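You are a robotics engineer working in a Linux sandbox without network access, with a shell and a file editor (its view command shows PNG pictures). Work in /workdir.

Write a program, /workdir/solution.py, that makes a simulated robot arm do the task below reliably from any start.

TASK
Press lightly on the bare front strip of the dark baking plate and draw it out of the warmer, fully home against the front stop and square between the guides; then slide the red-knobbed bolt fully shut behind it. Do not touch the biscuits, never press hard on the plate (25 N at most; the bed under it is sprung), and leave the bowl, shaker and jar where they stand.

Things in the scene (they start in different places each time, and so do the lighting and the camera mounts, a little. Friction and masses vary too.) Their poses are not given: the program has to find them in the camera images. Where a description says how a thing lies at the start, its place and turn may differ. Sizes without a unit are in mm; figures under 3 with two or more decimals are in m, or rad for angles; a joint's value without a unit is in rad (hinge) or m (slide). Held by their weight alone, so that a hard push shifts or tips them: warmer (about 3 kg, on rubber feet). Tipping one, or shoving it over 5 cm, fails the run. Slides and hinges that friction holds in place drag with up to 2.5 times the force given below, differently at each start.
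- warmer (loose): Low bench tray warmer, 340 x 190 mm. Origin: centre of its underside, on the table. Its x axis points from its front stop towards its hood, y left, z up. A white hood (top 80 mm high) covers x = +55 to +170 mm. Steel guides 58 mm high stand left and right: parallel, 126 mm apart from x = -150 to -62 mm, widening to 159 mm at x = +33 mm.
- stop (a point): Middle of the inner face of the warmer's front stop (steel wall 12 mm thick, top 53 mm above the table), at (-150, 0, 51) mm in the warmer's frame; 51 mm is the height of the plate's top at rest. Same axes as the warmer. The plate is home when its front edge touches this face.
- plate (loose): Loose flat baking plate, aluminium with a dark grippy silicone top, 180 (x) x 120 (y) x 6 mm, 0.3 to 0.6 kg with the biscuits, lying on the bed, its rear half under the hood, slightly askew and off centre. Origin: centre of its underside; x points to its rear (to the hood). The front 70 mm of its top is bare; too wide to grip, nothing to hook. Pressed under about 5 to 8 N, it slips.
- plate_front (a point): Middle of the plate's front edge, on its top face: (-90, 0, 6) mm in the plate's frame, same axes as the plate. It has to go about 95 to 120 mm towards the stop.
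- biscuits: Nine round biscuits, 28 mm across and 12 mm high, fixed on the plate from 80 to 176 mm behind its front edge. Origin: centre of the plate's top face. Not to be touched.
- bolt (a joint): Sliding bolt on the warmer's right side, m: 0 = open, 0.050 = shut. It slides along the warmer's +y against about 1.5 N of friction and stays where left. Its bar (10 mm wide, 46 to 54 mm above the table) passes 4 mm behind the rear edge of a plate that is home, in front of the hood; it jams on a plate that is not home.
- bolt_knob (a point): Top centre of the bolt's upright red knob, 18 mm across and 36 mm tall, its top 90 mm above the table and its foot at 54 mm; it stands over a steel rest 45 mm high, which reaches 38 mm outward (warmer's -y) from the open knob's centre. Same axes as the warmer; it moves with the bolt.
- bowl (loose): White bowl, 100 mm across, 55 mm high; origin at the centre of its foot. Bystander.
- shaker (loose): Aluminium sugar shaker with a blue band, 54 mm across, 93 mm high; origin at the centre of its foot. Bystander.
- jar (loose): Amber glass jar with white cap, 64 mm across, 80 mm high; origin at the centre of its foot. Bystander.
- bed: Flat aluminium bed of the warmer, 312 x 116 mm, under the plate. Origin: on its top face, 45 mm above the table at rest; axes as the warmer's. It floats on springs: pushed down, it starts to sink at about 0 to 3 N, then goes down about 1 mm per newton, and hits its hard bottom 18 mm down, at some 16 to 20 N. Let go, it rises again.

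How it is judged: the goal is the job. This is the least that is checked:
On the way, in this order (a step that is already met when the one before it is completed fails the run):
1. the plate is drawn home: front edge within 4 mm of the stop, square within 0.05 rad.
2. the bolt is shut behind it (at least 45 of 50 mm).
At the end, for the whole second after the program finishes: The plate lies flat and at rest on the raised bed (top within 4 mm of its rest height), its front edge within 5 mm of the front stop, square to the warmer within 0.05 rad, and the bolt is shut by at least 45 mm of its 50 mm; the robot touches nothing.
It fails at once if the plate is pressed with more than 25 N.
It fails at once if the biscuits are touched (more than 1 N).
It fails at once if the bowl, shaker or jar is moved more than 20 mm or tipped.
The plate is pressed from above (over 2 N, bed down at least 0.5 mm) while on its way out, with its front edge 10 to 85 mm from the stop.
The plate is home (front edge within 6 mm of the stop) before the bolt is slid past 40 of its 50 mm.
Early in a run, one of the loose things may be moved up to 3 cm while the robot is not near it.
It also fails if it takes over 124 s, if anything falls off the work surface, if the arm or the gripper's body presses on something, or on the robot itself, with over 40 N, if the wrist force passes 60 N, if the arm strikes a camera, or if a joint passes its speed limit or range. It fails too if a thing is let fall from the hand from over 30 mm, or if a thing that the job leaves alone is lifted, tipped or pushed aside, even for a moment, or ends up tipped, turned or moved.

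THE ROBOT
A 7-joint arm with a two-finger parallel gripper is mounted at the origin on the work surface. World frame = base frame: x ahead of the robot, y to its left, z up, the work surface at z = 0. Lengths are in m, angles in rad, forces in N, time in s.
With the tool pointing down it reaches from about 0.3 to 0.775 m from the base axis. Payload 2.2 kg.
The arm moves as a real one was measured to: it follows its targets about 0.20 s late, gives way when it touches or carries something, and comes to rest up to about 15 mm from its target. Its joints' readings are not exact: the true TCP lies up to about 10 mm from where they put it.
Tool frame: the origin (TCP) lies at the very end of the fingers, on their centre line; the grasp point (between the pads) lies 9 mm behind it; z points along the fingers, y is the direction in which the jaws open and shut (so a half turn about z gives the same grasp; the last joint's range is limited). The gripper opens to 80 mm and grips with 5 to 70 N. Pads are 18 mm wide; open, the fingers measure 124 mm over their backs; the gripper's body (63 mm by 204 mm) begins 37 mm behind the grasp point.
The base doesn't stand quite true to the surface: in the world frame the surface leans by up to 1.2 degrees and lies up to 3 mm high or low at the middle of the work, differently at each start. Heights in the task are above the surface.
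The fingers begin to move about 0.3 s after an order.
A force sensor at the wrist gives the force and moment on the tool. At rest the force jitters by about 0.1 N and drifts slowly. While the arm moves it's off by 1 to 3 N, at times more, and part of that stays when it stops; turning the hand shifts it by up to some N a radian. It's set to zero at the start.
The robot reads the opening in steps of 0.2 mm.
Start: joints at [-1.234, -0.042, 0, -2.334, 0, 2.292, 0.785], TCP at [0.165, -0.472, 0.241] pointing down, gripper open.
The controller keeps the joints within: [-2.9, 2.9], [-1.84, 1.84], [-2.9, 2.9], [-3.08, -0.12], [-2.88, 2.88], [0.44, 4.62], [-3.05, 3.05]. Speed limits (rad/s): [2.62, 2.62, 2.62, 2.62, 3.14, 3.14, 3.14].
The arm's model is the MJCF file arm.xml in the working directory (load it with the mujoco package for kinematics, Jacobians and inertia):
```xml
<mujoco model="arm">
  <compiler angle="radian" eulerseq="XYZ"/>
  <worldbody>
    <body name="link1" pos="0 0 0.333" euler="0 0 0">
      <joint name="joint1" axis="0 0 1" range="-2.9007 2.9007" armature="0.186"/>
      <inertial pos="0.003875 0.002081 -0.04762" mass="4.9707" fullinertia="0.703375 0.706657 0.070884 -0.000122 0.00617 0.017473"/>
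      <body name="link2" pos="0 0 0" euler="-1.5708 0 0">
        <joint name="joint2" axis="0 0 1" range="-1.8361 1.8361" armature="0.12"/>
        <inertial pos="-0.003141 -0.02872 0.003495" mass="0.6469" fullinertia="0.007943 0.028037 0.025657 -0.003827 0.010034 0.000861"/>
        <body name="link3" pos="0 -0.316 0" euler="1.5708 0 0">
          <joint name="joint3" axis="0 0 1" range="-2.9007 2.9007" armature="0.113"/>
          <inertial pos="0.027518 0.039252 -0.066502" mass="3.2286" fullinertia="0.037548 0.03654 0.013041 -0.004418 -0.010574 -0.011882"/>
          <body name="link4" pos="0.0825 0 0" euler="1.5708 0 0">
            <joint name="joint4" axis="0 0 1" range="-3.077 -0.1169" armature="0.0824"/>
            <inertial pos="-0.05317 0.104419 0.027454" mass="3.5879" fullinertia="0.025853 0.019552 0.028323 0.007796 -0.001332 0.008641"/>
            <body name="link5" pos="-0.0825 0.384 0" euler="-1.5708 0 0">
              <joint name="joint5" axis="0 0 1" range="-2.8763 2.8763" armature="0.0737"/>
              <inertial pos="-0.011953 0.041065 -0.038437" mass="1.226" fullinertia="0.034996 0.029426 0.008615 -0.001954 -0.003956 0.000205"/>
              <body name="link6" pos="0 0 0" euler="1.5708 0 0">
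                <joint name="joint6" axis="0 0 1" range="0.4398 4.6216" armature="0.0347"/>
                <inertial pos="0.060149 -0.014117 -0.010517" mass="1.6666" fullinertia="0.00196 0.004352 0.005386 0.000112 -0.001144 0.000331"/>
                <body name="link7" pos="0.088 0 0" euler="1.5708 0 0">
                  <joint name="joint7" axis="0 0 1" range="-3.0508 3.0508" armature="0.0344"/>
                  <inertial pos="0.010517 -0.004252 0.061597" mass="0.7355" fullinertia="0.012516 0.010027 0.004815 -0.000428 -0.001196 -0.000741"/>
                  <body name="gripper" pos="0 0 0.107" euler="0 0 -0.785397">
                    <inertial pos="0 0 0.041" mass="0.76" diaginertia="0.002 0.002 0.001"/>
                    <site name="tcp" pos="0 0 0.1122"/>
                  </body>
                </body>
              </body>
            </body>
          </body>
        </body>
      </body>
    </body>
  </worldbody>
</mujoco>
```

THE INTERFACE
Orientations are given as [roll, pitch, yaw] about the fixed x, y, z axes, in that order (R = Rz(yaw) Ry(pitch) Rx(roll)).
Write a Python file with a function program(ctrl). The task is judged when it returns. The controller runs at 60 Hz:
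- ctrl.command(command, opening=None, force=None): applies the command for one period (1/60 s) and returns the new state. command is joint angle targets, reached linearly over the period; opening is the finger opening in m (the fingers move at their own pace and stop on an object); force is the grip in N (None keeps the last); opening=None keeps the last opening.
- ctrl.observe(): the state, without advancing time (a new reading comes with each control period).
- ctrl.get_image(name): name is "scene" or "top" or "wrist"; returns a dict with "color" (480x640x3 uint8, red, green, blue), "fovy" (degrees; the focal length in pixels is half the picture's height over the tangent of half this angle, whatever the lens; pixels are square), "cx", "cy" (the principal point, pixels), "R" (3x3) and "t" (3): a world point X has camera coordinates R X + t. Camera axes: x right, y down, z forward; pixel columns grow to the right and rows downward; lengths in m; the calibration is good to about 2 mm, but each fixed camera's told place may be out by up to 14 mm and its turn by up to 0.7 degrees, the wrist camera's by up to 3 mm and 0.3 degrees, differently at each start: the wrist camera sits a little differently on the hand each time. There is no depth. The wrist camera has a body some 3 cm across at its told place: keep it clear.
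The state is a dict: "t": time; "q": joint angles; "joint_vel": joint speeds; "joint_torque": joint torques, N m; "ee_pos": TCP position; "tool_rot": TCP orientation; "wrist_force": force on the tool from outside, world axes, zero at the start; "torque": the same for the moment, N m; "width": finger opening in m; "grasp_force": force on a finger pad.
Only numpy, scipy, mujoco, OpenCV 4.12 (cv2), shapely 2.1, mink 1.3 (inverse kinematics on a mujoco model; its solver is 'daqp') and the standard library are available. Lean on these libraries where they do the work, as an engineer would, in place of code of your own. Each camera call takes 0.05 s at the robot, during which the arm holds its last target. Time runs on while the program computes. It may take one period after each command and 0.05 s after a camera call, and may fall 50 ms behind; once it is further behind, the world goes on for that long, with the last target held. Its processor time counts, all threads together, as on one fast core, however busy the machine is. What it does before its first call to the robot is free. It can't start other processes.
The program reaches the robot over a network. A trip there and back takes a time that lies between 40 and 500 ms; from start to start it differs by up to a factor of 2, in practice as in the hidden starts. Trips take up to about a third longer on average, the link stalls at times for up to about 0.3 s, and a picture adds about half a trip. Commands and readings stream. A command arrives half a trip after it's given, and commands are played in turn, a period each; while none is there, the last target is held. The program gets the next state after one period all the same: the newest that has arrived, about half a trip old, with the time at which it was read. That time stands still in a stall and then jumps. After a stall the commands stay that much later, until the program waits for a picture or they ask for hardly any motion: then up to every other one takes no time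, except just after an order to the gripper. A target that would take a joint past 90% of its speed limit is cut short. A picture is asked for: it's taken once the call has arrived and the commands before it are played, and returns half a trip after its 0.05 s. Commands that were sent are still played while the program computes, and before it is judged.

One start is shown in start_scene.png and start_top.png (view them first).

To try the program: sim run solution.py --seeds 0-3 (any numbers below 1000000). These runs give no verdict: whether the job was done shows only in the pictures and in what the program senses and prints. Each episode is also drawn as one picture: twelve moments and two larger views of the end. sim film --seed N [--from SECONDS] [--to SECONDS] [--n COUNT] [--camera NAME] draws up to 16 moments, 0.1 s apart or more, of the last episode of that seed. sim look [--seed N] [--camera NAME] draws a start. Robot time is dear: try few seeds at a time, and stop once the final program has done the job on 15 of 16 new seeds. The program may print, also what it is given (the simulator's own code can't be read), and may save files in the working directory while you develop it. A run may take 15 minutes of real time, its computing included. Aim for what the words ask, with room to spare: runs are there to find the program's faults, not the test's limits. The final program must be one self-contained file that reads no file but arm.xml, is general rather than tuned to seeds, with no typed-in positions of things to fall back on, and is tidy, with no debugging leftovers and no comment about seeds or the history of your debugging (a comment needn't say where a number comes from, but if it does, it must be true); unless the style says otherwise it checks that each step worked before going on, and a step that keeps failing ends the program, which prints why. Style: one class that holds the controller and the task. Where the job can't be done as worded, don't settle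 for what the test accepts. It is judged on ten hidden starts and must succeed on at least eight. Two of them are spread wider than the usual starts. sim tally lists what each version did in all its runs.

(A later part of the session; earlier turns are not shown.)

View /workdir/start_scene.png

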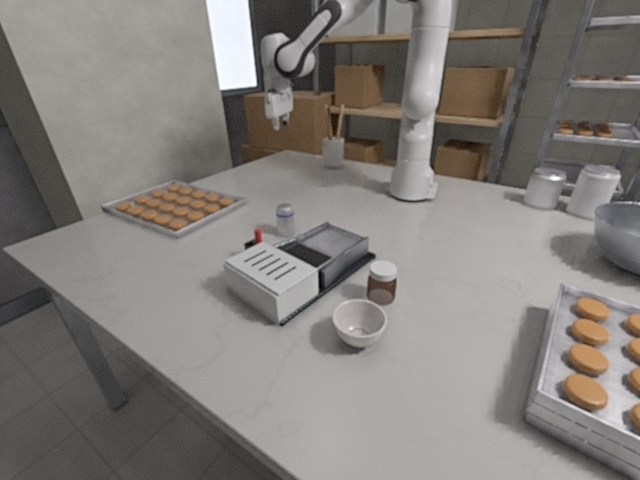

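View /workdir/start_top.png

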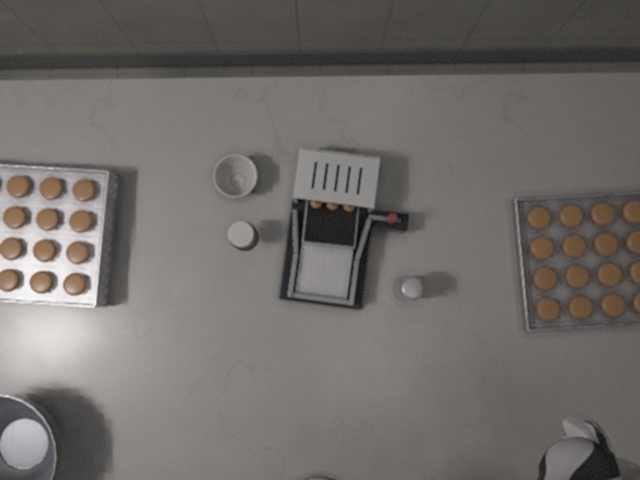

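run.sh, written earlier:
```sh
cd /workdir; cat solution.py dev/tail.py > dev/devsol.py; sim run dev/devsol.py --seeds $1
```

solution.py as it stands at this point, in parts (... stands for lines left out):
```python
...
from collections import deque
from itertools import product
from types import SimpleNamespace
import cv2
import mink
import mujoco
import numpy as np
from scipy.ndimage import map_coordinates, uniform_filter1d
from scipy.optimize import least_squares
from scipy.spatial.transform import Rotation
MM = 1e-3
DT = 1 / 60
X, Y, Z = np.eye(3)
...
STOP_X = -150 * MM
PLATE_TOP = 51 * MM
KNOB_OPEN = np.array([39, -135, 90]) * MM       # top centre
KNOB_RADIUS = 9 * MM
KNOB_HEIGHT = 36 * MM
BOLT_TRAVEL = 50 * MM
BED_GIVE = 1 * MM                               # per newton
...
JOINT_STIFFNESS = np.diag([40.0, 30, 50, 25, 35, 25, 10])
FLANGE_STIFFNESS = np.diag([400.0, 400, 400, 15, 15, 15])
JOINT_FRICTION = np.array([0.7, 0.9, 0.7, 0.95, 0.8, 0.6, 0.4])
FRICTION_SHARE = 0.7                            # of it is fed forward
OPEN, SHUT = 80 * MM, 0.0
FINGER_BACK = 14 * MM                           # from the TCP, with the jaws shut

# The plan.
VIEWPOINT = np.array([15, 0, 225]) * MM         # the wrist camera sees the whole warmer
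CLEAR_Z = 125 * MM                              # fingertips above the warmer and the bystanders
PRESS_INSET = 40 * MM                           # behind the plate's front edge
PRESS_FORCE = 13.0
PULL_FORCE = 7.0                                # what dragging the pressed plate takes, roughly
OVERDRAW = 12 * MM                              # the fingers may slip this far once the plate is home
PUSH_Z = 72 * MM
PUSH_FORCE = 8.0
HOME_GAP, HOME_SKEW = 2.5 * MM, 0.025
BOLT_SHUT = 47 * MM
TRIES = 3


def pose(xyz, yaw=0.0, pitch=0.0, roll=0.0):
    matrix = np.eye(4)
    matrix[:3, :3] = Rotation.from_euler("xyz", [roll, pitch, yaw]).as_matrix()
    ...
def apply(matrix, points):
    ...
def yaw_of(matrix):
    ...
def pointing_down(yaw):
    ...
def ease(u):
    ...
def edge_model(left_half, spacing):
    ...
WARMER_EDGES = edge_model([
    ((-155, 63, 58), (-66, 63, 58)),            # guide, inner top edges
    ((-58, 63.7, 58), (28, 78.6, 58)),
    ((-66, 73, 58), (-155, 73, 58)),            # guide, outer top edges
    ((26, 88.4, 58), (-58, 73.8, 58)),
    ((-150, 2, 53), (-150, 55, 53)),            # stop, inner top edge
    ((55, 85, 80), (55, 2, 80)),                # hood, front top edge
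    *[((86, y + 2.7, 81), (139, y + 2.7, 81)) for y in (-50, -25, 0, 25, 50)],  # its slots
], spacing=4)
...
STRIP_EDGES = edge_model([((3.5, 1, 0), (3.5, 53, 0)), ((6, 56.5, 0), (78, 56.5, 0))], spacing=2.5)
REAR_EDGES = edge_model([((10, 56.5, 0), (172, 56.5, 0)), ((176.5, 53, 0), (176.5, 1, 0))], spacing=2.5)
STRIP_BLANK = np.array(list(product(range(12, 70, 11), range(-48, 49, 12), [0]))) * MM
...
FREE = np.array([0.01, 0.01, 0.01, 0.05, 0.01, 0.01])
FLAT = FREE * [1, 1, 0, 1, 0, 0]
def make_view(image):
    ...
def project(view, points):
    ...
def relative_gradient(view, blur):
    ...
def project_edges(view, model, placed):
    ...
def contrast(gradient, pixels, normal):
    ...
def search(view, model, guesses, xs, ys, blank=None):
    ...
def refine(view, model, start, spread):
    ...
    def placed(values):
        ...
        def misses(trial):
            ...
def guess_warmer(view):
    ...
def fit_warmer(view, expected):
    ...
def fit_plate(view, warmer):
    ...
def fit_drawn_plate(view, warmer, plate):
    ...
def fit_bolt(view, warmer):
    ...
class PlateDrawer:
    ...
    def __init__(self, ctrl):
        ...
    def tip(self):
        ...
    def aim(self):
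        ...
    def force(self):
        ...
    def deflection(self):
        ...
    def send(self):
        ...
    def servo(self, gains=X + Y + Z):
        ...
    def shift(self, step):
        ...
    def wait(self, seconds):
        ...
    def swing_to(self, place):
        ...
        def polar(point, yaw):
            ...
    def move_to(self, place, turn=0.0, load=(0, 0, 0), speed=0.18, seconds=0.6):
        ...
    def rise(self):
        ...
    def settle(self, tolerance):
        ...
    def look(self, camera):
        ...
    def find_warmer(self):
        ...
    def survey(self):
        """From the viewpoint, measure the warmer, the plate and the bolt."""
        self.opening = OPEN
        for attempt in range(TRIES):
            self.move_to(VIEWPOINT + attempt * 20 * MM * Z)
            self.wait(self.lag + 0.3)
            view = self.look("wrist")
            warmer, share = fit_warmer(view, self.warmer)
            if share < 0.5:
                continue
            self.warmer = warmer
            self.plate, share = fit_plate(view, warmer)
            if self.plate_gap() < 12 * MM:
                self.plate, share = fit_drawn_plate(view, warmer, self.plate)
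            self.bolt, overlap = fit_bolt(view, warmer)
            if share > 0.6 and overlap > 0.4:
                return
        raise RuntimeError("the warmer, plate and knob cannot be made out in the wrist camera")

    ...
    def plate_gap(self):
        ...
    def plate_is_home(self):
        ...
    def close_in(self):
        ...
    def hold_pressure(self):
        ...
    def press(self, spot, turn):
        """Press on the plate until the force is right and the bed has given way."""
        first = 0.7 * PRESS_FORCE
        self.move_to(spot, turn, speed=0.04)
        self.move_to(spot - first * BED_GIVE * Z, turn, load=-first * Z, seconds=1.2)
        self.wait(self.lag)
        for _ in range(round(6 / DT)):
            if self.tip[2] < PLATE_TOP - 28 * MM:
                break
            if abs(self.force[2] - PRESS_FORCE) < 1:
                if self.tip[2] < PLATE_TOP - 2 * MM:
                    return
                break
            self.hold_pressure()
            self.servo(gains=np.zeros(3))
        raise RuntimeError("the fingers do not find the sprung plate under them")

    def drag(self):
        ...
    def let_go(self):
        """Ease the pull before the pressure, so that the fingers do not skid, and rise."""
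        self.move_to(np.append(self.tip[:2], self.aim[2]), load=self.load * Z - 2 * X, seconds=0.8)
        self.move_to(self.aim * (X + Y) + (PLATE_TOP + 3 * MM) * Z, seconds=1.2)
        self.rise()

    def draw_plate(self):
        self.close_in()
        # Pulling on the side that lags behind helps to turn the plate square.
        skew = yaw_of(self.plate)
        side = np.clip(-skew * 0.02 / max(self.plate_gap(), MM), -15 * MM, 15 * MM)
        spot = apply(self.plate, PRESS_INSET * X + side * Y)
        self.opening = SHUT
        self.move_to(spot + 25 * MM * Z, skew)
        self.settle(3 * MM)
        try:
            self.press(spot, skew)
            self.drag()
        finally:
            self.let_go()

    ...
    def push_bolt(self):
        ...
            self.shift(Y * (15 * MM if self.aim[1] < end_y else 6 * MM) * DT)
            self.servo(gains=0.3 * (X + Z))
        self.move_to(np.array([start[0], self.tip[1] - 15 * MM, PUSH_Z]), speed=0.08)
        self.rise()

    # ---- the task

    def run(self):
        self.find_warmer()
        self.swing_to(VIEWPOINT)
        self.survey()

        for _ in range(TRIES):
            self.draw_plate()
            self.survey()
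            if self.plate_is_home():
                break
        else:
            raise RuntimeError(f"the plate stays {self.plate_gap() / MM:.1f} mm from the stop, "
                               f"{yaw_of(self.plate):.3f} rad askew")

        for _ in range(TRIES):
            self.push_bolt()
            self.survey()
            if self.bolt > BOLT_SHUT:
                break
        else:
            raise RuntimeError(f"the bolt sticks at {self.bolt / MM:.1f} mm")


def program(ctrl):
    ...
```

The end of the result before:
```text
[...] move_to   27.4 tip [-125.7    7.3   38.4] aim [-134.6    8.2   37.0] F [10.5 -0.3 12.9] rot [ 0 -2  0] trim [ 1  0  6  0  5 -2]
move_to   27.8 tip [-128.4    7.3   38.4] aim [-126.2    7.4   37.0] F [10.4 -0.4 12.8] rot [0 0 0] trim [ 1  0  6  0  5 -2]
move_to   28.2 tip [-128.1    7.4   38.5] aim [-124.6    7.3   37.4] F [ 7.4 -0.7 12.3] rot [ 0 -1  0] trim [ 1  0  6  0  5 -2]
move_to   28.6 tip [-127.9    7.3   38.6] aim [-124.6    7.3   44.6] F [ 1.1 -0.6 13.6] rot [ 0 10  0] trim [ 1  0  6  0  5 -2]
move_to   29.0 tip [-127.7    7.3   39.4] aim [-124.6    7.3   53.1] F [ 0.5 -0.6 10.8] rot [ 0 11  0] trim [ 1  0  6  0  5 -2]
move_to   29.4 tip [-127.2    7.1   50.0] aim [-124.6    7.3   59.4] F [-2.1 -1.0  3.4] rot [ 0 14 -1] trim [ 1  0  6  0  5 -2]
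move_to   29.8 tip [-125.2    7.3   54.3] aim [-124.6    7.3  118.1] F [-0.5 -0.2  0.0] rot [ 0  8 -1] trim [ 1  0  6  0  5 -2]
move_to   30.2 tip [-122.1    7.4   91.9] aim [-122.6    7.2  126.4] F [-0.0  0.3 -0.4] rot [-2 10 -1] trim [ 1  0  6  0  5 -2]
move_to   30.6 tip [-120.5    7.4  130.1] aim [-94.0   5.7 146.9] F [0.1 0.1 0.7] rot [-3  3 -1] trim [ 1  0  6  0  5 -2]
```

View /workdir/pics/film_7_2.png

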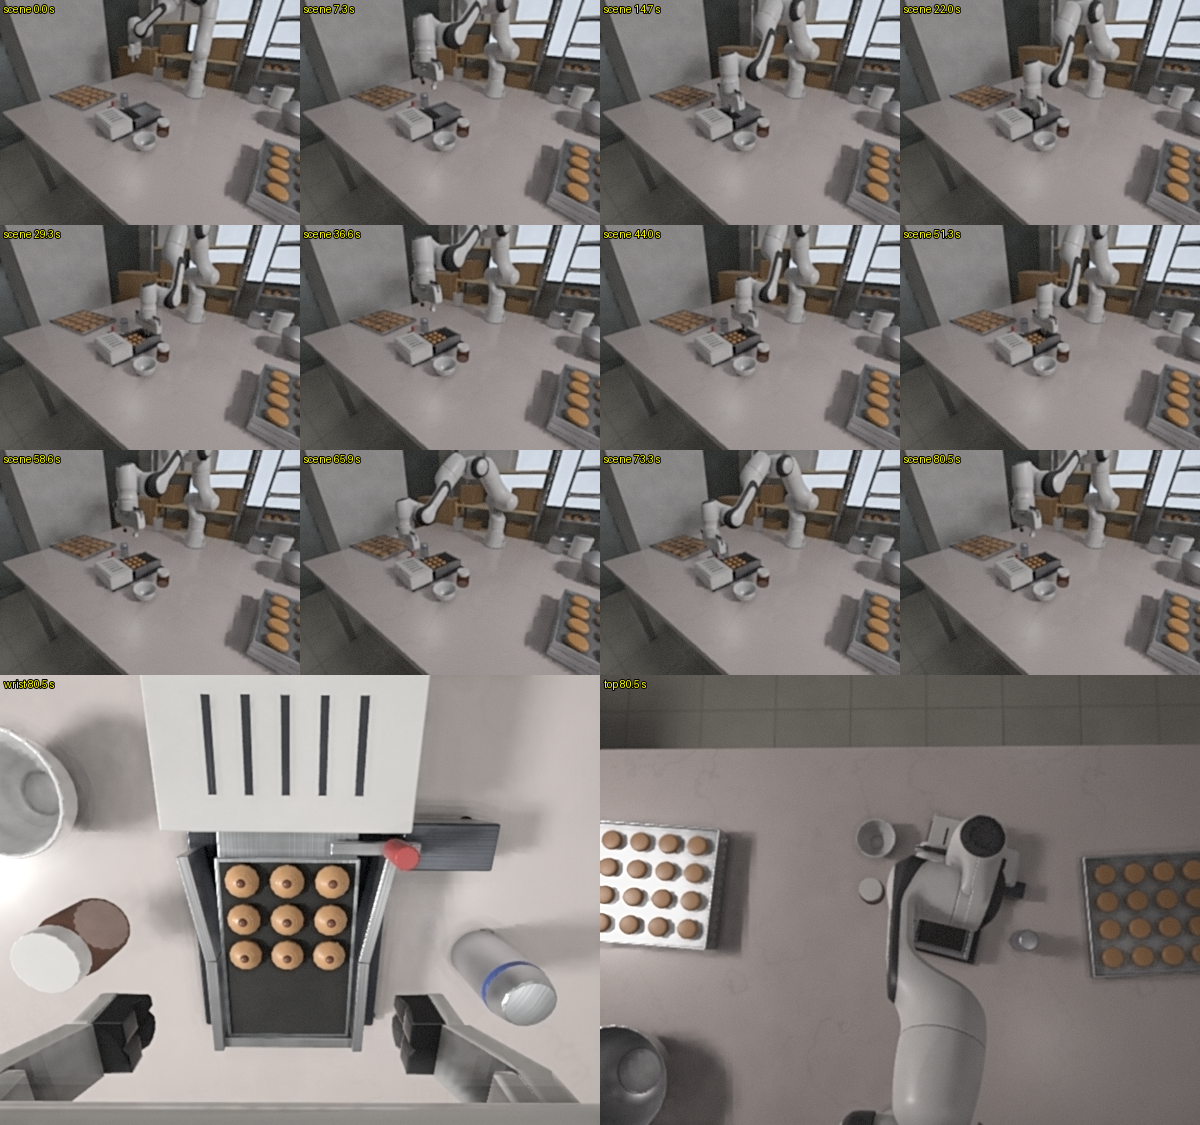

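```bash
cd /workdir; python - <<'E'
s=open('solution.py').read()
def rep(a,b):
    global s
    assert s.count(a)==1,a
    s=s.replace(a,b)
rep('''        # Pulling on the side that lags behind helps to turn the plate square.
        skew = yaw_of(self.plate)
        side = np.clip(-skew * 0.02 / max(self.plate_gap(), MM), -15 * MM, 15 * MM)
''','''        skew = yaw_of(self.plate)
        # A plate that is askew at the stop is turned by pulling on the side that lags.
        side = -np.clip(skew / HOME_SKEW, -1, 1) * SQUARING_OFFSET if self.plate_gap() < NEARLY_HOME else 0.0
''')
rep("self.plate_gap() < 12 * MM","self.plate_gap() < NEARLY_HOME")
rep("OVERDRAW = 12 * MM ","OVERDRAW = 10 * MM ")
rep("HOME_GAP, HOME_SKEW = 2.5 * MM, 0.025\n","NEARLY_HOME = 12 * MM\nHOME_GAP, HOME_SKEW = 2 * MM, 0.025\n")
rep("PUSH_Z = 72","SQUARING_OFFSET = 15 * MM\nPUSH_Z = 72")
rep("first = 0.7 *","first = 0.85 *")
rep("(PLATE_TOP + 3 * MM) * Z, seconds=1.2)","(PLATE_TOP + 3 * MM) * Z, load=-2 * X, seconds=1.2)")
rep('''            raise RuntimeError(f"the plate stays {self.plate_gap() / MM:.1f} mm from the stop, "
                               f"{yaw_of(self.plate):.3f} rad askew")''','''            raise RuntimeError(f"the plate will not come home ({self.describe()})")''')
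rep('''            raise RuntimeError(f"the bolt sticks at {self.bolt / MM:.1f} mm")
''','''            raise RuntimeError(f"the bolt will not shut ({self.describe()})")

        if not self.plate_is_home():
            raise RuntimeError(f"the bolt is shut, but the plate is no longer home ({self.describe()})")
        print(f"Done: {self.describe()}.")
''')
rep('''    def run(self):''','''    def describe(self):
        return (f"plate {self.plate_gap() / MM:.1f} mm from the stop and {yaw_of(self.plate):.3f} rad askew, "
                f"bolt at {self.bolt / MM:.1f} mm")

    def run(self):''')
open('solution.py','w').write(s)
E
sh dev/run.sh 2; sh dev/run.sh 5-8
```

```text
seed 2: ran (57.89 s, 1.88 s of it while the program computed)
  peaks (forces smoothed over 0.04 s; joint_speed as a share of its limit): {'wrist_N': 17.21, 'joint_speed': 0.24}
  printed:
      fit_warmer 0.95  fit_plate 1.0  fit_bolt 0.92t=6.1 lag=0.70 W=[ 609.8 -137.     4.4] yaw=-0.270 gap=112.8 y=8.1 skew=-0.051 bolt=3.0
      fit_plate 1.0  fit_warmer 0.96  fit_plate 0.97  fit_drawn_plate 1.0  fit_bolt 0.91t=35.2 lag=0.70 W=[ 609.9 -137.5    4.3] yaw=-0.269 gap=0.5 y=-1.8 skew=0.011 bolt=2.5
      fit_warmer 0.95  fit_plate 0.98  fit_drawn_plate 1.0  fit_bolt 0.92t=55.0 lag=0.70 W=[ 609.9 -137.3    4.3] yaw=-0.270 gap=0.6 y=-1.8 skew=0.012 bolt=50.0
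    Done: plate 0.6 mm from the stop and 0.012 rad askew, bolt at 50.0 mm.
    dev/logs/1799217147_9673.pkl
seed 2 drawn, picture: /workdir/pics/film_8_2.png
1 run
seed 5: ran (53.78 s, 2.08 s of it while the program computed)
  peaks (forces smoothed over 0.04 s; joint_speed as a share of its limit): {'wrist_N': 16.7, 'joint_speed': 0.27}
  printed:
      fit_warmer 0.84  fit_plate 1.0  fit_bolt 0.93t=6.0 lag=0.54 W=[647.9 -50.9   4.6] yaw=-0.153 gap=106.0 y=3.0 skew=-0.054 bolt=1.0
      fit_plate 1.0  fit_warmer 0.91  fit_plate 1.0  fit_drawn_plate 1.0  fit_bolt 0.93t=31.9 lag=0.54 W=[648.1 -51.3   4.5] yaw=-0.154 gap=0.4 y=-1.8 skew=0.002 bolt=1.5
      fit_warmer 0.88  fit_plate 1.0  fit_drawn_plate 1.0  fit_bolt 0.93t=51.0 lag=0.54 W=[648.1 -51.1   4.5] yaw=-0.154 gap=0.4 y=-1.8 skew=0.002 bolt=49.5
    Done: plate 0.4 mm from the stop and 0.002 rad askew, bolt at 49.5 mm.
    dev/logs/1799217229_10408.pkl
seed 6: ran (58.49 s, 2.04 s of it while the program computed)
  peaks (forces smoothed over 0.04 s; joint_speed as a share of its limit): {'wrist_N': 16.97, 'joint_speed': 0.27}
  printed:
      fit_warmer 0.89  fit_plate 1.0  fit_bolt 0.92t=6.3 lag=0.82 W=[601.7 -75.8  11.1] yaw=-0.097 gap=118.0 y=3.6 skew=-0.020 bolt=0.0
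      fit_plate 1.0  fit_warmer 0.94  fit_plate 1.0  fit_drawn_plate 1.0  fit_bolt 0.93t=35.7 lag=0.82 W=[601.8 -76.3  11. ] yaw=-0.098 gap=0.5 y=0.7 skew=-0.000 bolt=0.5
      fit_warmer 0.94  fit_plate 1.0  fit_drawn_plate 1.0  fit_bolt 0.9t=55.6 lag=0.82 W=[601.7 -76.2  11. ] yaw=-0.098 gap=0.4 y=0.7 skew=0.000 bolt=49.5
    Done: plate 0.4 mm from the stop and 0.000 rad askew, bolt at 49.5 mm.
    dev/logs/1799217247_10407.pkl
seed 7: ran (54.61 s, 2.35 s of it while the program computed)
  peaks (forces smoothed over 0.04 s; joint_speed as a share of its limit): {'wrist_N': 16.62, 'joint_speed': 0.31}
  printed:
      fit_warmer 0.89  fit_plate 1.0  fit_bolt 0.95t=6.2 lag=0.64 W=[586.5  31.8   9.2] yaw=-0.184 gap=108.8 y=2.3 skew=0.037 bolt=0.5
      fit_plate 1.0  fit_warmer 0.95  fit_plate 0.98  fit_drawn_plate 1.0  fit_bolt 0.95t=33.7 lag=0.64 W=[586.6  31.3   9.3] yaw=-0.185 gap=0.2 y=1.6 skew=0.002 bolt=0.0
      fit_warmer 0.95  fit_plate 1.0  fit_drawn_plate 1.0  fit_bolt 0.94t=51.7 lag=0.64 W=[586.4  31.5   9.3] yaw=-0.185 gap=0.3 y=1.6 skew=0.002 bolt=50.0
    Done: plate 0.3 mm from the stop and 0.002 rad askew, bolt at 50.0 mm.
    dev/logs/1799217233_10409.pkl
seed 8: ran (56.79 s, 2.09 s of it while the program computed)
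  peaks (forces smoothed over 0.04 s; joint_speed as a share of its limit): {'wrist_N': 16.74, 'joint_speed': 0.34}
  printed:
      fit_warmer 0.85  fit_plate 1.0  fit_bolt 0.93t=6.2 lag=0.68 W=[596.2  45.7   6.6] yaw=0.149 gap=116.2 y=-0.5 skew=-0.017 bolt=-0.5
      fit_plate 1.0  fit_warmer 0.9  fit_plate 1.0  fit_drawn_plate 1.0  fit_bolt 0.91t=34.8 lag=0.68 W=[596.5  45.1   7. ] yaw=0.148 gap=-0.4 y=1.4 skew=0.001 bolt=0.0
      fit_warmer 0.91  fit_plate 1.0  fit_drawn_plate 1.0  fit_bolt 0.9t=54.2 lag=0.68 W=[596.5  45.3   6.9] yaw=0.148 gap=-0.4 y=1.4 skew=0.001 bolt=50.0
    Done: plate -0.4 mm from the stop and 0.001 rad askew, bolt at 50.0 mm.
    dev/logs/1799217239_10410.pkl
seed 5 drawn, picture: /workdir/pics/film_12_5.png
seed 6 drawn, picture: /workdir/pics/film_12_6.png
seed 7 drawn, picture: /workdir/pics/film_12_7.png
seed 8 drawn, picture: /workdir/pics/film_12_8.png
4 run
```

```bash
cd /workdir; python - <<'E'
s=open('solution.py').read()
def rep(a,b):
    global s
    assert s.count(a)==1,a
    s=s.replace(a,b)
rep('''            warmer, share = fit_warmer(view, self.warmer)
            if share < 0.5:
                continue
            self.warmer = warmer
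            self.plate, share = fit_plate(view, warmer)
            if self.plate_gap() < NEARLY_HOME:
                self.plate, share = fit_drawn_plate(view, warmer, self.plate)
            self.bolt, overlap = fit_bolt(view, warmer)
            if share > 0.6 and overlap > 0.4:
''','''            warmer, warmer_share = fit_warmer(view, self.warmer)
            if warmer_share < 0.35:
                continue
            self.warmer = warmer
            self.plate, plate_share = fit_plate(view, warmer)
            if self.plate_gap() < NEARLY_HOME:
                self.plate, plate_share = fit_drawn_plate(view, warmer, self.plate)
            self.bolt, overlap = fit_bolt(view, warmer)
            if min(warmer_share, plate_share, overlap) > 0.6:
''')
rep("attempt * 20 * MM","attempt * 30 * MM")
open('solution.py','w').write(s)
E
cat solution.py dev/tail.py - > dev/inj.py <<'E'
class Inj(Dev):
    n=0
    def find_warmer(self):
        super().find_warmer(); self.warmer=self.warmer@pose([.03,.03,0],.08)
    def survey(self):
        super().survey(); self.n+=1
        if self.n==1: self.warmer=self.warmer@pose([-.02,-.022,0])
PlateDrawer=Inj
E
sim run dev/inj.py --seeds 12; sed -n 1,125p solution.py
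```

```text
seed 12: ran (79.03 s, 2.98 s of it while the program computed)
  peaks (forces smoothed over 0.04 s; joint_speed as a share of its limit): {'wrist_N': 18.11, 'joint_speed': 0.36}
  printed:
      fit_warmer 0.86  fit_plate 1.0  fit_bolt 0.94t=5.8 lag=0.54 W=[639.2 142.7   9.2] yaw=-0.218 gap=109.4 y=-0.3 skew=-0.045 bolt=5.5
      fit_plate 0.47  fit_warmer 0.76  fit_plate 1.0  fit_bolt 0.93t=11.2 lag=0.54 W=[640.3 141.3   9.2] yaw=-0.215 gap=109.4 y=-0.1 skew=-0.047 bolt=5.5
      fit_plate 1.0  fit_warmer 0.91  fit_plate 1.0  fit_drawn_plate 1.0  fit_bolt 0.94t=38.5 lag=0.54 W=[640.4 141.2   9.4] yaw=-0.217 gap=3.8 y=3.2 skew=-0.073 bolt=5.5
      fit_plate 0.71  fit_warmer 0.91  fit_plate 1.0  fit_drawn_plate 1.0  fit_bolt 0.93t=58.5 lag=0.54 W=[640.  141.3   9.4] yaw=-0.217 gap=0.0 y=-0.5 skew=-0.004 bolt=5.5
      fit_warmer 0.91  fit_plate 1.0  fit_drawn_plate 1.0  fit_bolt 0.94t=76.6 lag=0.54 W=[639.9 141.7   9.4] yaw=-0.217 gap=0.1 y=-0.5 skew=-0.004 bolt=49.5
    Done: plate 0.1 mm from the stop and -0.004 rad askew, bolt at 49.5 mm.
    dev/logs/1799217431_13876.pkl
seed 12 drawn, picture: /workdir/pics/film_13_12.png
1 run
"""Draw the baking plate home in the tray warmer, then shut the bolt behind it.

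The warmer and the plate are found by fitting edge models to pictures: roughly
in the top camera, finely in the wrist camera. The shut fingertips press on the
plate under force control and drag it to the stop, then push the bolt's knob.
Each of the two steps is checked in a new wrist picture.

Units: m, rad, N, s. A pose is a 4x4 matrix. Places are in the warmer's frame
unless they are said to be in the world's.
"""
from collections import deque
from itertools import product
from types import SimpleNamespace

import cv2
import mink
import mujoco
import numpy as np
from scipy.ndimage import map_coordinates, uniform_filter1d
from scipy.optimize import least_squares
from scipy.spatial.transform import Rotation

MM = 1e-3
DT = 1 / 60
X, Y, Z = np.eye(3)

# The warmer.
STOP_X = -150 * MM
PLATE_TOP = 51 * MM
KNOB_OPEN = np.array([39, -135, 90]) * MM       # top centre
KNOB_RADIUS = 9 * MM
KNOB_HEIGHT = 36 * MM
BOLT_TRAVEL = 50 * MM
BED_GIVE = 1 * MM                               # per newton

# The arm, as identified from its response: springs in the joints and at the flange.
JOINT_STIFFNESS = np.diag([40.0, 30, 50, 25, 35, 25, 10])
FLANGE_STIFFNESS = np.diag([400.0, 400, 400, 15, 15, 15])
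JOINT_FRICTION = np.array([0.7, 0.9, 0.7, 0.95, 0.8, 0.6, 0.4])
FRICTION_SHARE = 0.7                            # of it is fed forward
OPEN, SHUT = 80 * MM, 0.0
FINGER_BACK = 14 * MM                           # from the TCP, with the jaws shut

# The plan.
VIEWPOINT = np.array([15, 0, 225]) * MM         # the wrist camera sees the whole warmer
CLEAR_Z = 125 * MM                              # fingertips above the warmer and the bystanders
PRESS_INSET = 40 * MM                           # behind the plate's front edge
PRESS_FORCE = 13.0
PULL_FORCE = 7.0                                # what dragging the pressed plate takes, roughly
OVERDRAW = 10 * MM                              # the fingers may slip this far once the plate is home
SQUARING_OFFSET = 15 * MM
PUSH_Z = 72 * MM
PUSH_FORCE = 8.0
NEARLY_HOME = 12 * MM
HOME_GAP, HOME_SKEW = 2 * MM, 0.025
BOLT_SHUT = 47 * MM
TRIES = 3


def pose(xyz, yaw=0.0, pitch=0.0, roll=0.0):
    matrix = np.eye(4)
    matrix[:3, :3] = Rotation.from_euler("xyz", [roll, pitch, yaw]).as_matrix()
    matrix[:3, 3] = xyz
    return matrix


def apply(matrix, points):
    return np.asarray(points) @ matrix[:3, :3].T + matrix[:3, 3]


def yaw_of(matrix):
    return np.arctan2(matrix[1, 0], matrix[0, 0])


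def pointing_down(yaw):
    return Rotation.from_euler("xyz", [np.pi, 0, yaw])


def ease(u):
    """Minimum-jerk progress from 0 to 1."""
    u = np.clip(u, 0, 1)
    return u ** 3 * (10 - 15 * u + 6 * u * u)


# ---------------------------------------------------------------- edge models

def edge_model(left_half, spacing):
    """Sample edges and their mirror images in the xz plane.

    An edge is (start, end) in mm and is brighter on its left, seen from above.
    Returns an (n, 3, 3) array: each sample, and a point just along and a point
    just across the edge from it.
    """
    left_half = np.array(left_half, float)
    samples = []
    for start, end in np.concatenate([left_half, left_half[:, ::-1] * [1, -1, 1]]):
        length = np.linalg.norm(end - start)
        along = (end - start) / length
        for point in np.linspace(start, end, round(length / spacing)):
            samples.append([point, point + along, point + np.cross(Z, along)])
    return np.array(samples) * MM


WARMER_EDGES = edge_model([
    ((-155, 63, 58), (-66, 63, 58)),            # guide, inner top edges
    ((-58, 63.7, 58), (28, 78.6, 58)),
    ((-66, 73, 58), (-155, 73, 58)),            # guide, outer top edges
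    ((26, 88.4, 58), (-58, 73.8, 58)),
    ((-150, 2, 53), (-150, 55, 53)),            # stop, inner top edge
    ((55, 85, 80), (55, 2, 80)),                # hood, front top edge
    *[((86, y + 2.7, 81), (139, y + 2.7, 81)) for y in (-50, -25, 0, 25, 50)],  # its slots
], spacing=4)

# The plate's dark top inside its bright rim, from the middle of the front edge:
# round the bare strip, and round the rest, which shows once the plate is out.
STRIP_EDGES = edge_model([((3.5, 1, 0), (3.5, 53, 0)), ((6, 56.5, 0), (78, 56.5, 0))], spacing=2.5)
REAR_EDGES = edge_model([((10, 56.5, 0), (172, 56.5, 0)), ((176.5, 53, 0), (176.5, 1, 0))], spacing=2.5)
STRIP_BLANK = np.array(list(product(range(12, 70, 11), range(-48, 49, 12), [0]))) * MM

# How far a fit may lie from its start in x, y, z, yaw, pitch and roll.
FREE = np.array([0.01, 0.01, 0.01, 0.05, 0.01, 0.01])
FLAT = FREE * [1, 1, 0, 1, 0, 0]


# --------------------------------------------------------------------- vision
```

```bash
cd /workdir; sim run solution.py --seeds 100-107 | grep -v drawn
```

```text
seed 100: ran (52.61 s, 2.0 s of it while the program computed)
  peaks (forces smoothed over 0.04 s; joint_speed as a share of its limit): {'wrist_N': 16.83, 'joint_speed': 0.29}
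  printed:
    Done: plate 0.5 mm from the stop and -0.003 rad askew, bolt at 49.5 mm.
seed 101: ran (56.36 s, 1.93 s of it while the program computed)
  peaks (forces smoothed over 0.04 s; joint_speed as a share of its limit): {'wrist_N': 17.2, 'joint_speed': 0.33}
  printed:
    Done: plate 0.1 mm from the stop and -0.002 rad askew, bolt at 49.5 mm.
seed 102: ran (53.56 s, 2.08 s of it while the program computed)
  peaks (forces smoothed over 0.04 s; joint_speed as a share of its limit): {'wrist_N': 16.81, 'joint_speed': 0.31}
  printed:
    Done: plate -0.1 mm from the stop and 0.002 rad askew, bolt at 49.5 mm.
seed 103: ran (79.98 s, 2.55 s of it while the program computed)
  peaks (forces smoothed over 0.04 s; joint_speed as a share of its limit): {'wrist_N': 17.45, 'joint_speed': 0.27}
  printed:
    Done: plate -0.0 mm from the stop and -0.002 rad askew, bolt at 49.5 mm.
seed 104: ran (56.43 s, 1.49 s of it while the program computed)
  peaks (forces smoothed over 0.04 s; joint_speed as a share of its limit): {'wrist_N': 16.65, 'joint_speed': 0.34}
  printed:
    Done: plate 0.1 mm from the stop and 0.001 rad askew, bolt at 50.0 mm.
seed 105: ran (53.09 s, 1.67 s of it while the program computed)
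  peaks (forces smoothed over 0.04 s; joint_speed as a share of its limit): {'wrist_N': 17.46, 'joint_speed': 0.36}
  printed:
    Done: plate 0.1 mm from the stop and -0.007 rad askew, bolt at 50.0 mm.
seed 106: ran (54.22 s, 1.61 s of it while the program computed)
  peaks (forces smoothed over 0.04 s; joint_speed as a share of its limit): {'wrist_N': 16.36, 'joint_speed': 0.29}
  printed:
    Done: plate -0.2 mm from the stop and 0.001 rad askew, bolt at 49.5 mm.
seed 107: ran (54.13 s, 1.98 s of it while the program computed)
  peaks (forces smoothed over 0.04 s; joint_speed as a share of its limit): {'wrist_N': 17.4, 'joint_speed': 0.32}
  printed:
    Done: plate 0.7 mm from the stop and -0.004 rad askew, bolt at 49.5 mm.
8 run
```

```bash
cd /workdir; sim run solution.py --seeds 108-115 | grep -v drawn; sim tally; python - <<'E'
import cv2,glob,numpy as np
o=[]
for s in range(100,116):
    im=cv2.imread(glob.glob(f'pics/film_*_{s}.png')[-1])[675:,:600]; im=cv2.resize(im,(480,360),interpolation=cv2.INTER_AREA); cv2.putText(im,str(s),(420,20),0,.7,(0,0,255),2); o.append(im)
cv2.imwrite('dev/m.png',np.vstack([np.hstack(o[i:i+4]) for i in range(0,16,4)]))
E
```

View /workdir/dev/m.png

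```text
seed 108: ran (58.47 s, 2.13 s of it while the program computed)
  peaks (forces smoothed over 0.04 s; joint_speed as a share of its limit): {'wrist_N': 17.11, 'joint_speed': 0.33}
  printed:
    Done: plate -0.2 mm from the stop and -0.001 rad askew, bolt at 49.5 mm.
seed 109: ran (82.28 s, 2.83 s of it while the program computed)
  peaks (forces smoothed over 0.04 s; joint_speed as a share of its limit): {'wrist_N': 17.67, 'joint_speed': 0.3}
  printed:
    Done: plate -0.4 mm from the stop and -0.004 rad askew, bolt at 49.5 mm.
seed 110: ran (58.98 s, 2.4 s of it while the program computed)
  peaks (forces smoothed over 0.04 s; joint_speed as a share of its limit): {'wrist_N': 17.85, 'joint_speed': 0.34}
  printed:
    Done: plate 0.0 mm from the stop and -0.002 rad askew, bolt at 49.5 mm.
seed 111: ran (73.23 s, 2.6 s of it while the program computed)
  peaks (forces smoothed over 0.04 s; joint_speed as a share of its limit): {'wrist_N': 18.05, 'joint_speed': 0.29}
  printed:
    Done: plate 0.3 mm from the stop and -0.000 rad askew, bolt at 49.5 mm.
seed 112: ran (52.07 s, 1.97 s of it while the program computed)
  peaks (forces smoothed over 0.04 s; joint_speed as a share of its limit): {'wrist_N': 18.16, 'joint_speed': 0.33}
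  printed:
    Done: plate 0.7 mm from the stop and -0.004 rad askew, bolt at 49.5 mm.
seed 113: ran (56.18 s, 1.92 s of it while the program computed)
  peaks (forces smoothed over 0.04 s; joint_speed as a share of its limit): {'wrist_N': 18.14, 'joint_speed': 0.3}
  printed:
    Done: plate 0.0 mm from the stop and 0.002 rad askew, bolt at 49.5 mm.
seed 114: ran (53.66 s, 1.97 s of it while the program computed)
  peaks (forces smoothed over 0.04 s; joint_speed as a share of its limit): {'wrist_N': 17.29, 'joint_speed': 0.22}
  printed:
    Done: plate -0.0 mm from the stop and -0.002 rad askew, bolt at 49.5 mm.
seed 115: ran (74.52 s, 2.47 s of it while the program computed)
  peaks (forces smoothed over 0.04 s; joint_speed as a share of its limit): {'wrist_N': 17.13, 'joint_speed': 0.26}
  printed:
    Done: plate -0.2 mm from the stop and 0.000 rad askew, bolt at 49.5 mm.
8 run
version 1, dev/explore.py: 1 runs, on seeds 0; peak wrist force 2 N, highest fall 0 mm, largest shift of a thing to be left alone 0 mm
version 2, dev/devsol.py: 1 runs, on seeds 0; peak wrist force 16 N, highest fall 0 mm, largest shift of a thing to be left alone 0 mm
version 3, dev/devsol.py: 1 runs, on seeds 1; peak wrist force 18 N, highest fall 0 mm, largest shift of a thing to be left alone 0 mm
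version 4, dev/devsol.py: 4 runs, on seeds 2-5; peak wrist force 18 N, highest fall 0 mm, largest shift of a thing to be left alone 0 mm
version 5, dev/devsol.py: 5 runs, on seeds 2,5-8; peak wrist force 17 N, highest fall 0 mm, largest shift of a thing to be left alone 0 mm
version 6, dev/inj.py: 1 runs, on seeds 12; peak wrist force 18 N, highest fall 0 mm, largest shift of a thing to be left alone 0 mm
version 7, solution.py as it stands: 16 runs, on seeds 100-115; peak wrist force 18 N, highest fall 0 mm, largest shift of a thing to be left alone 0 mm
```

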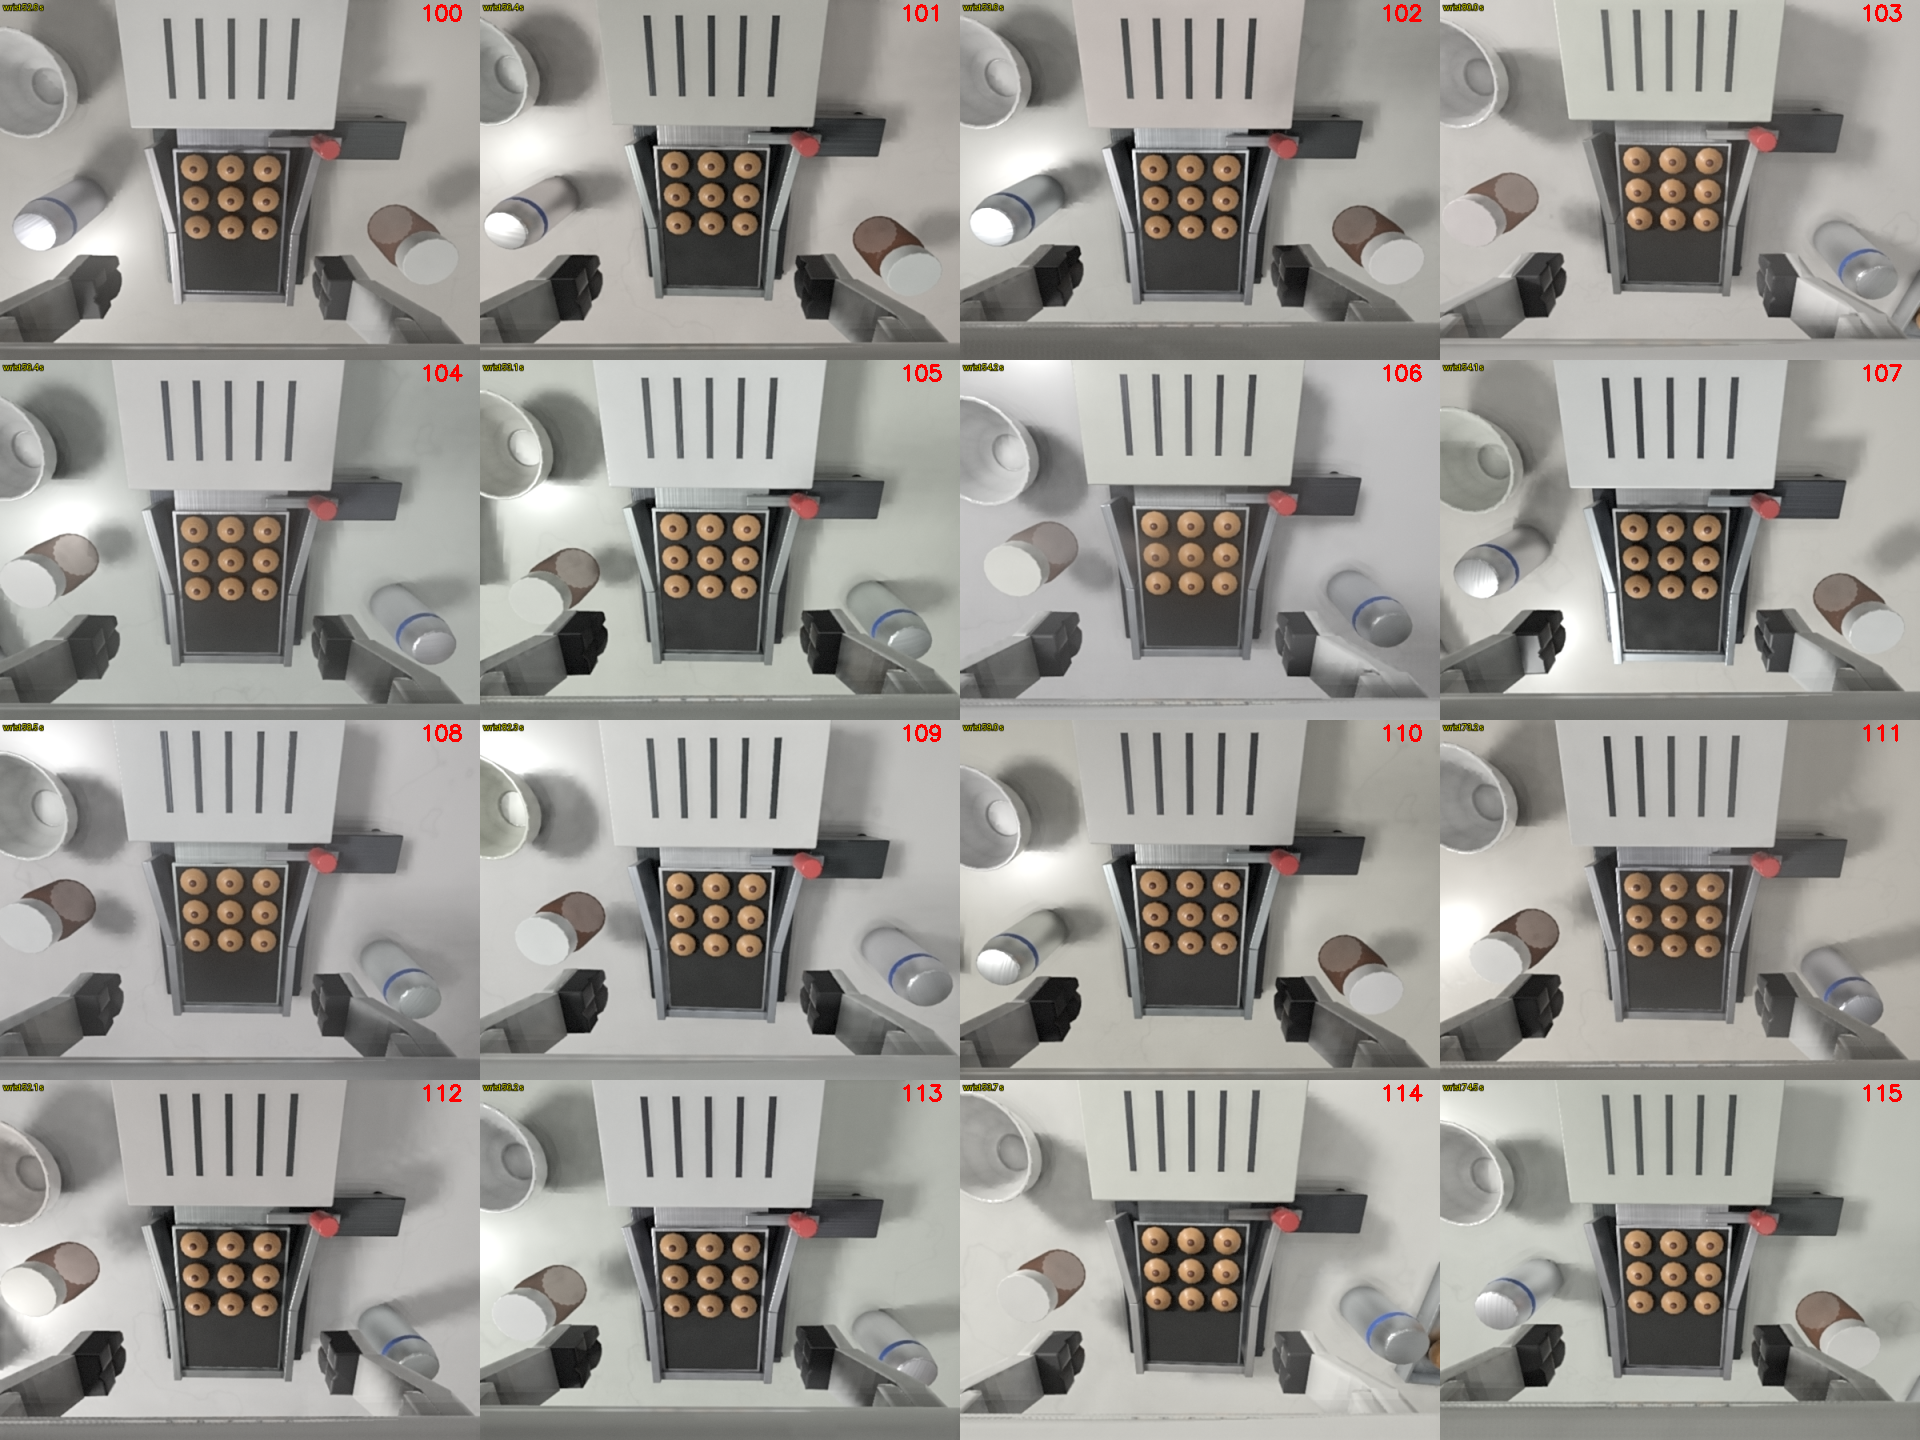

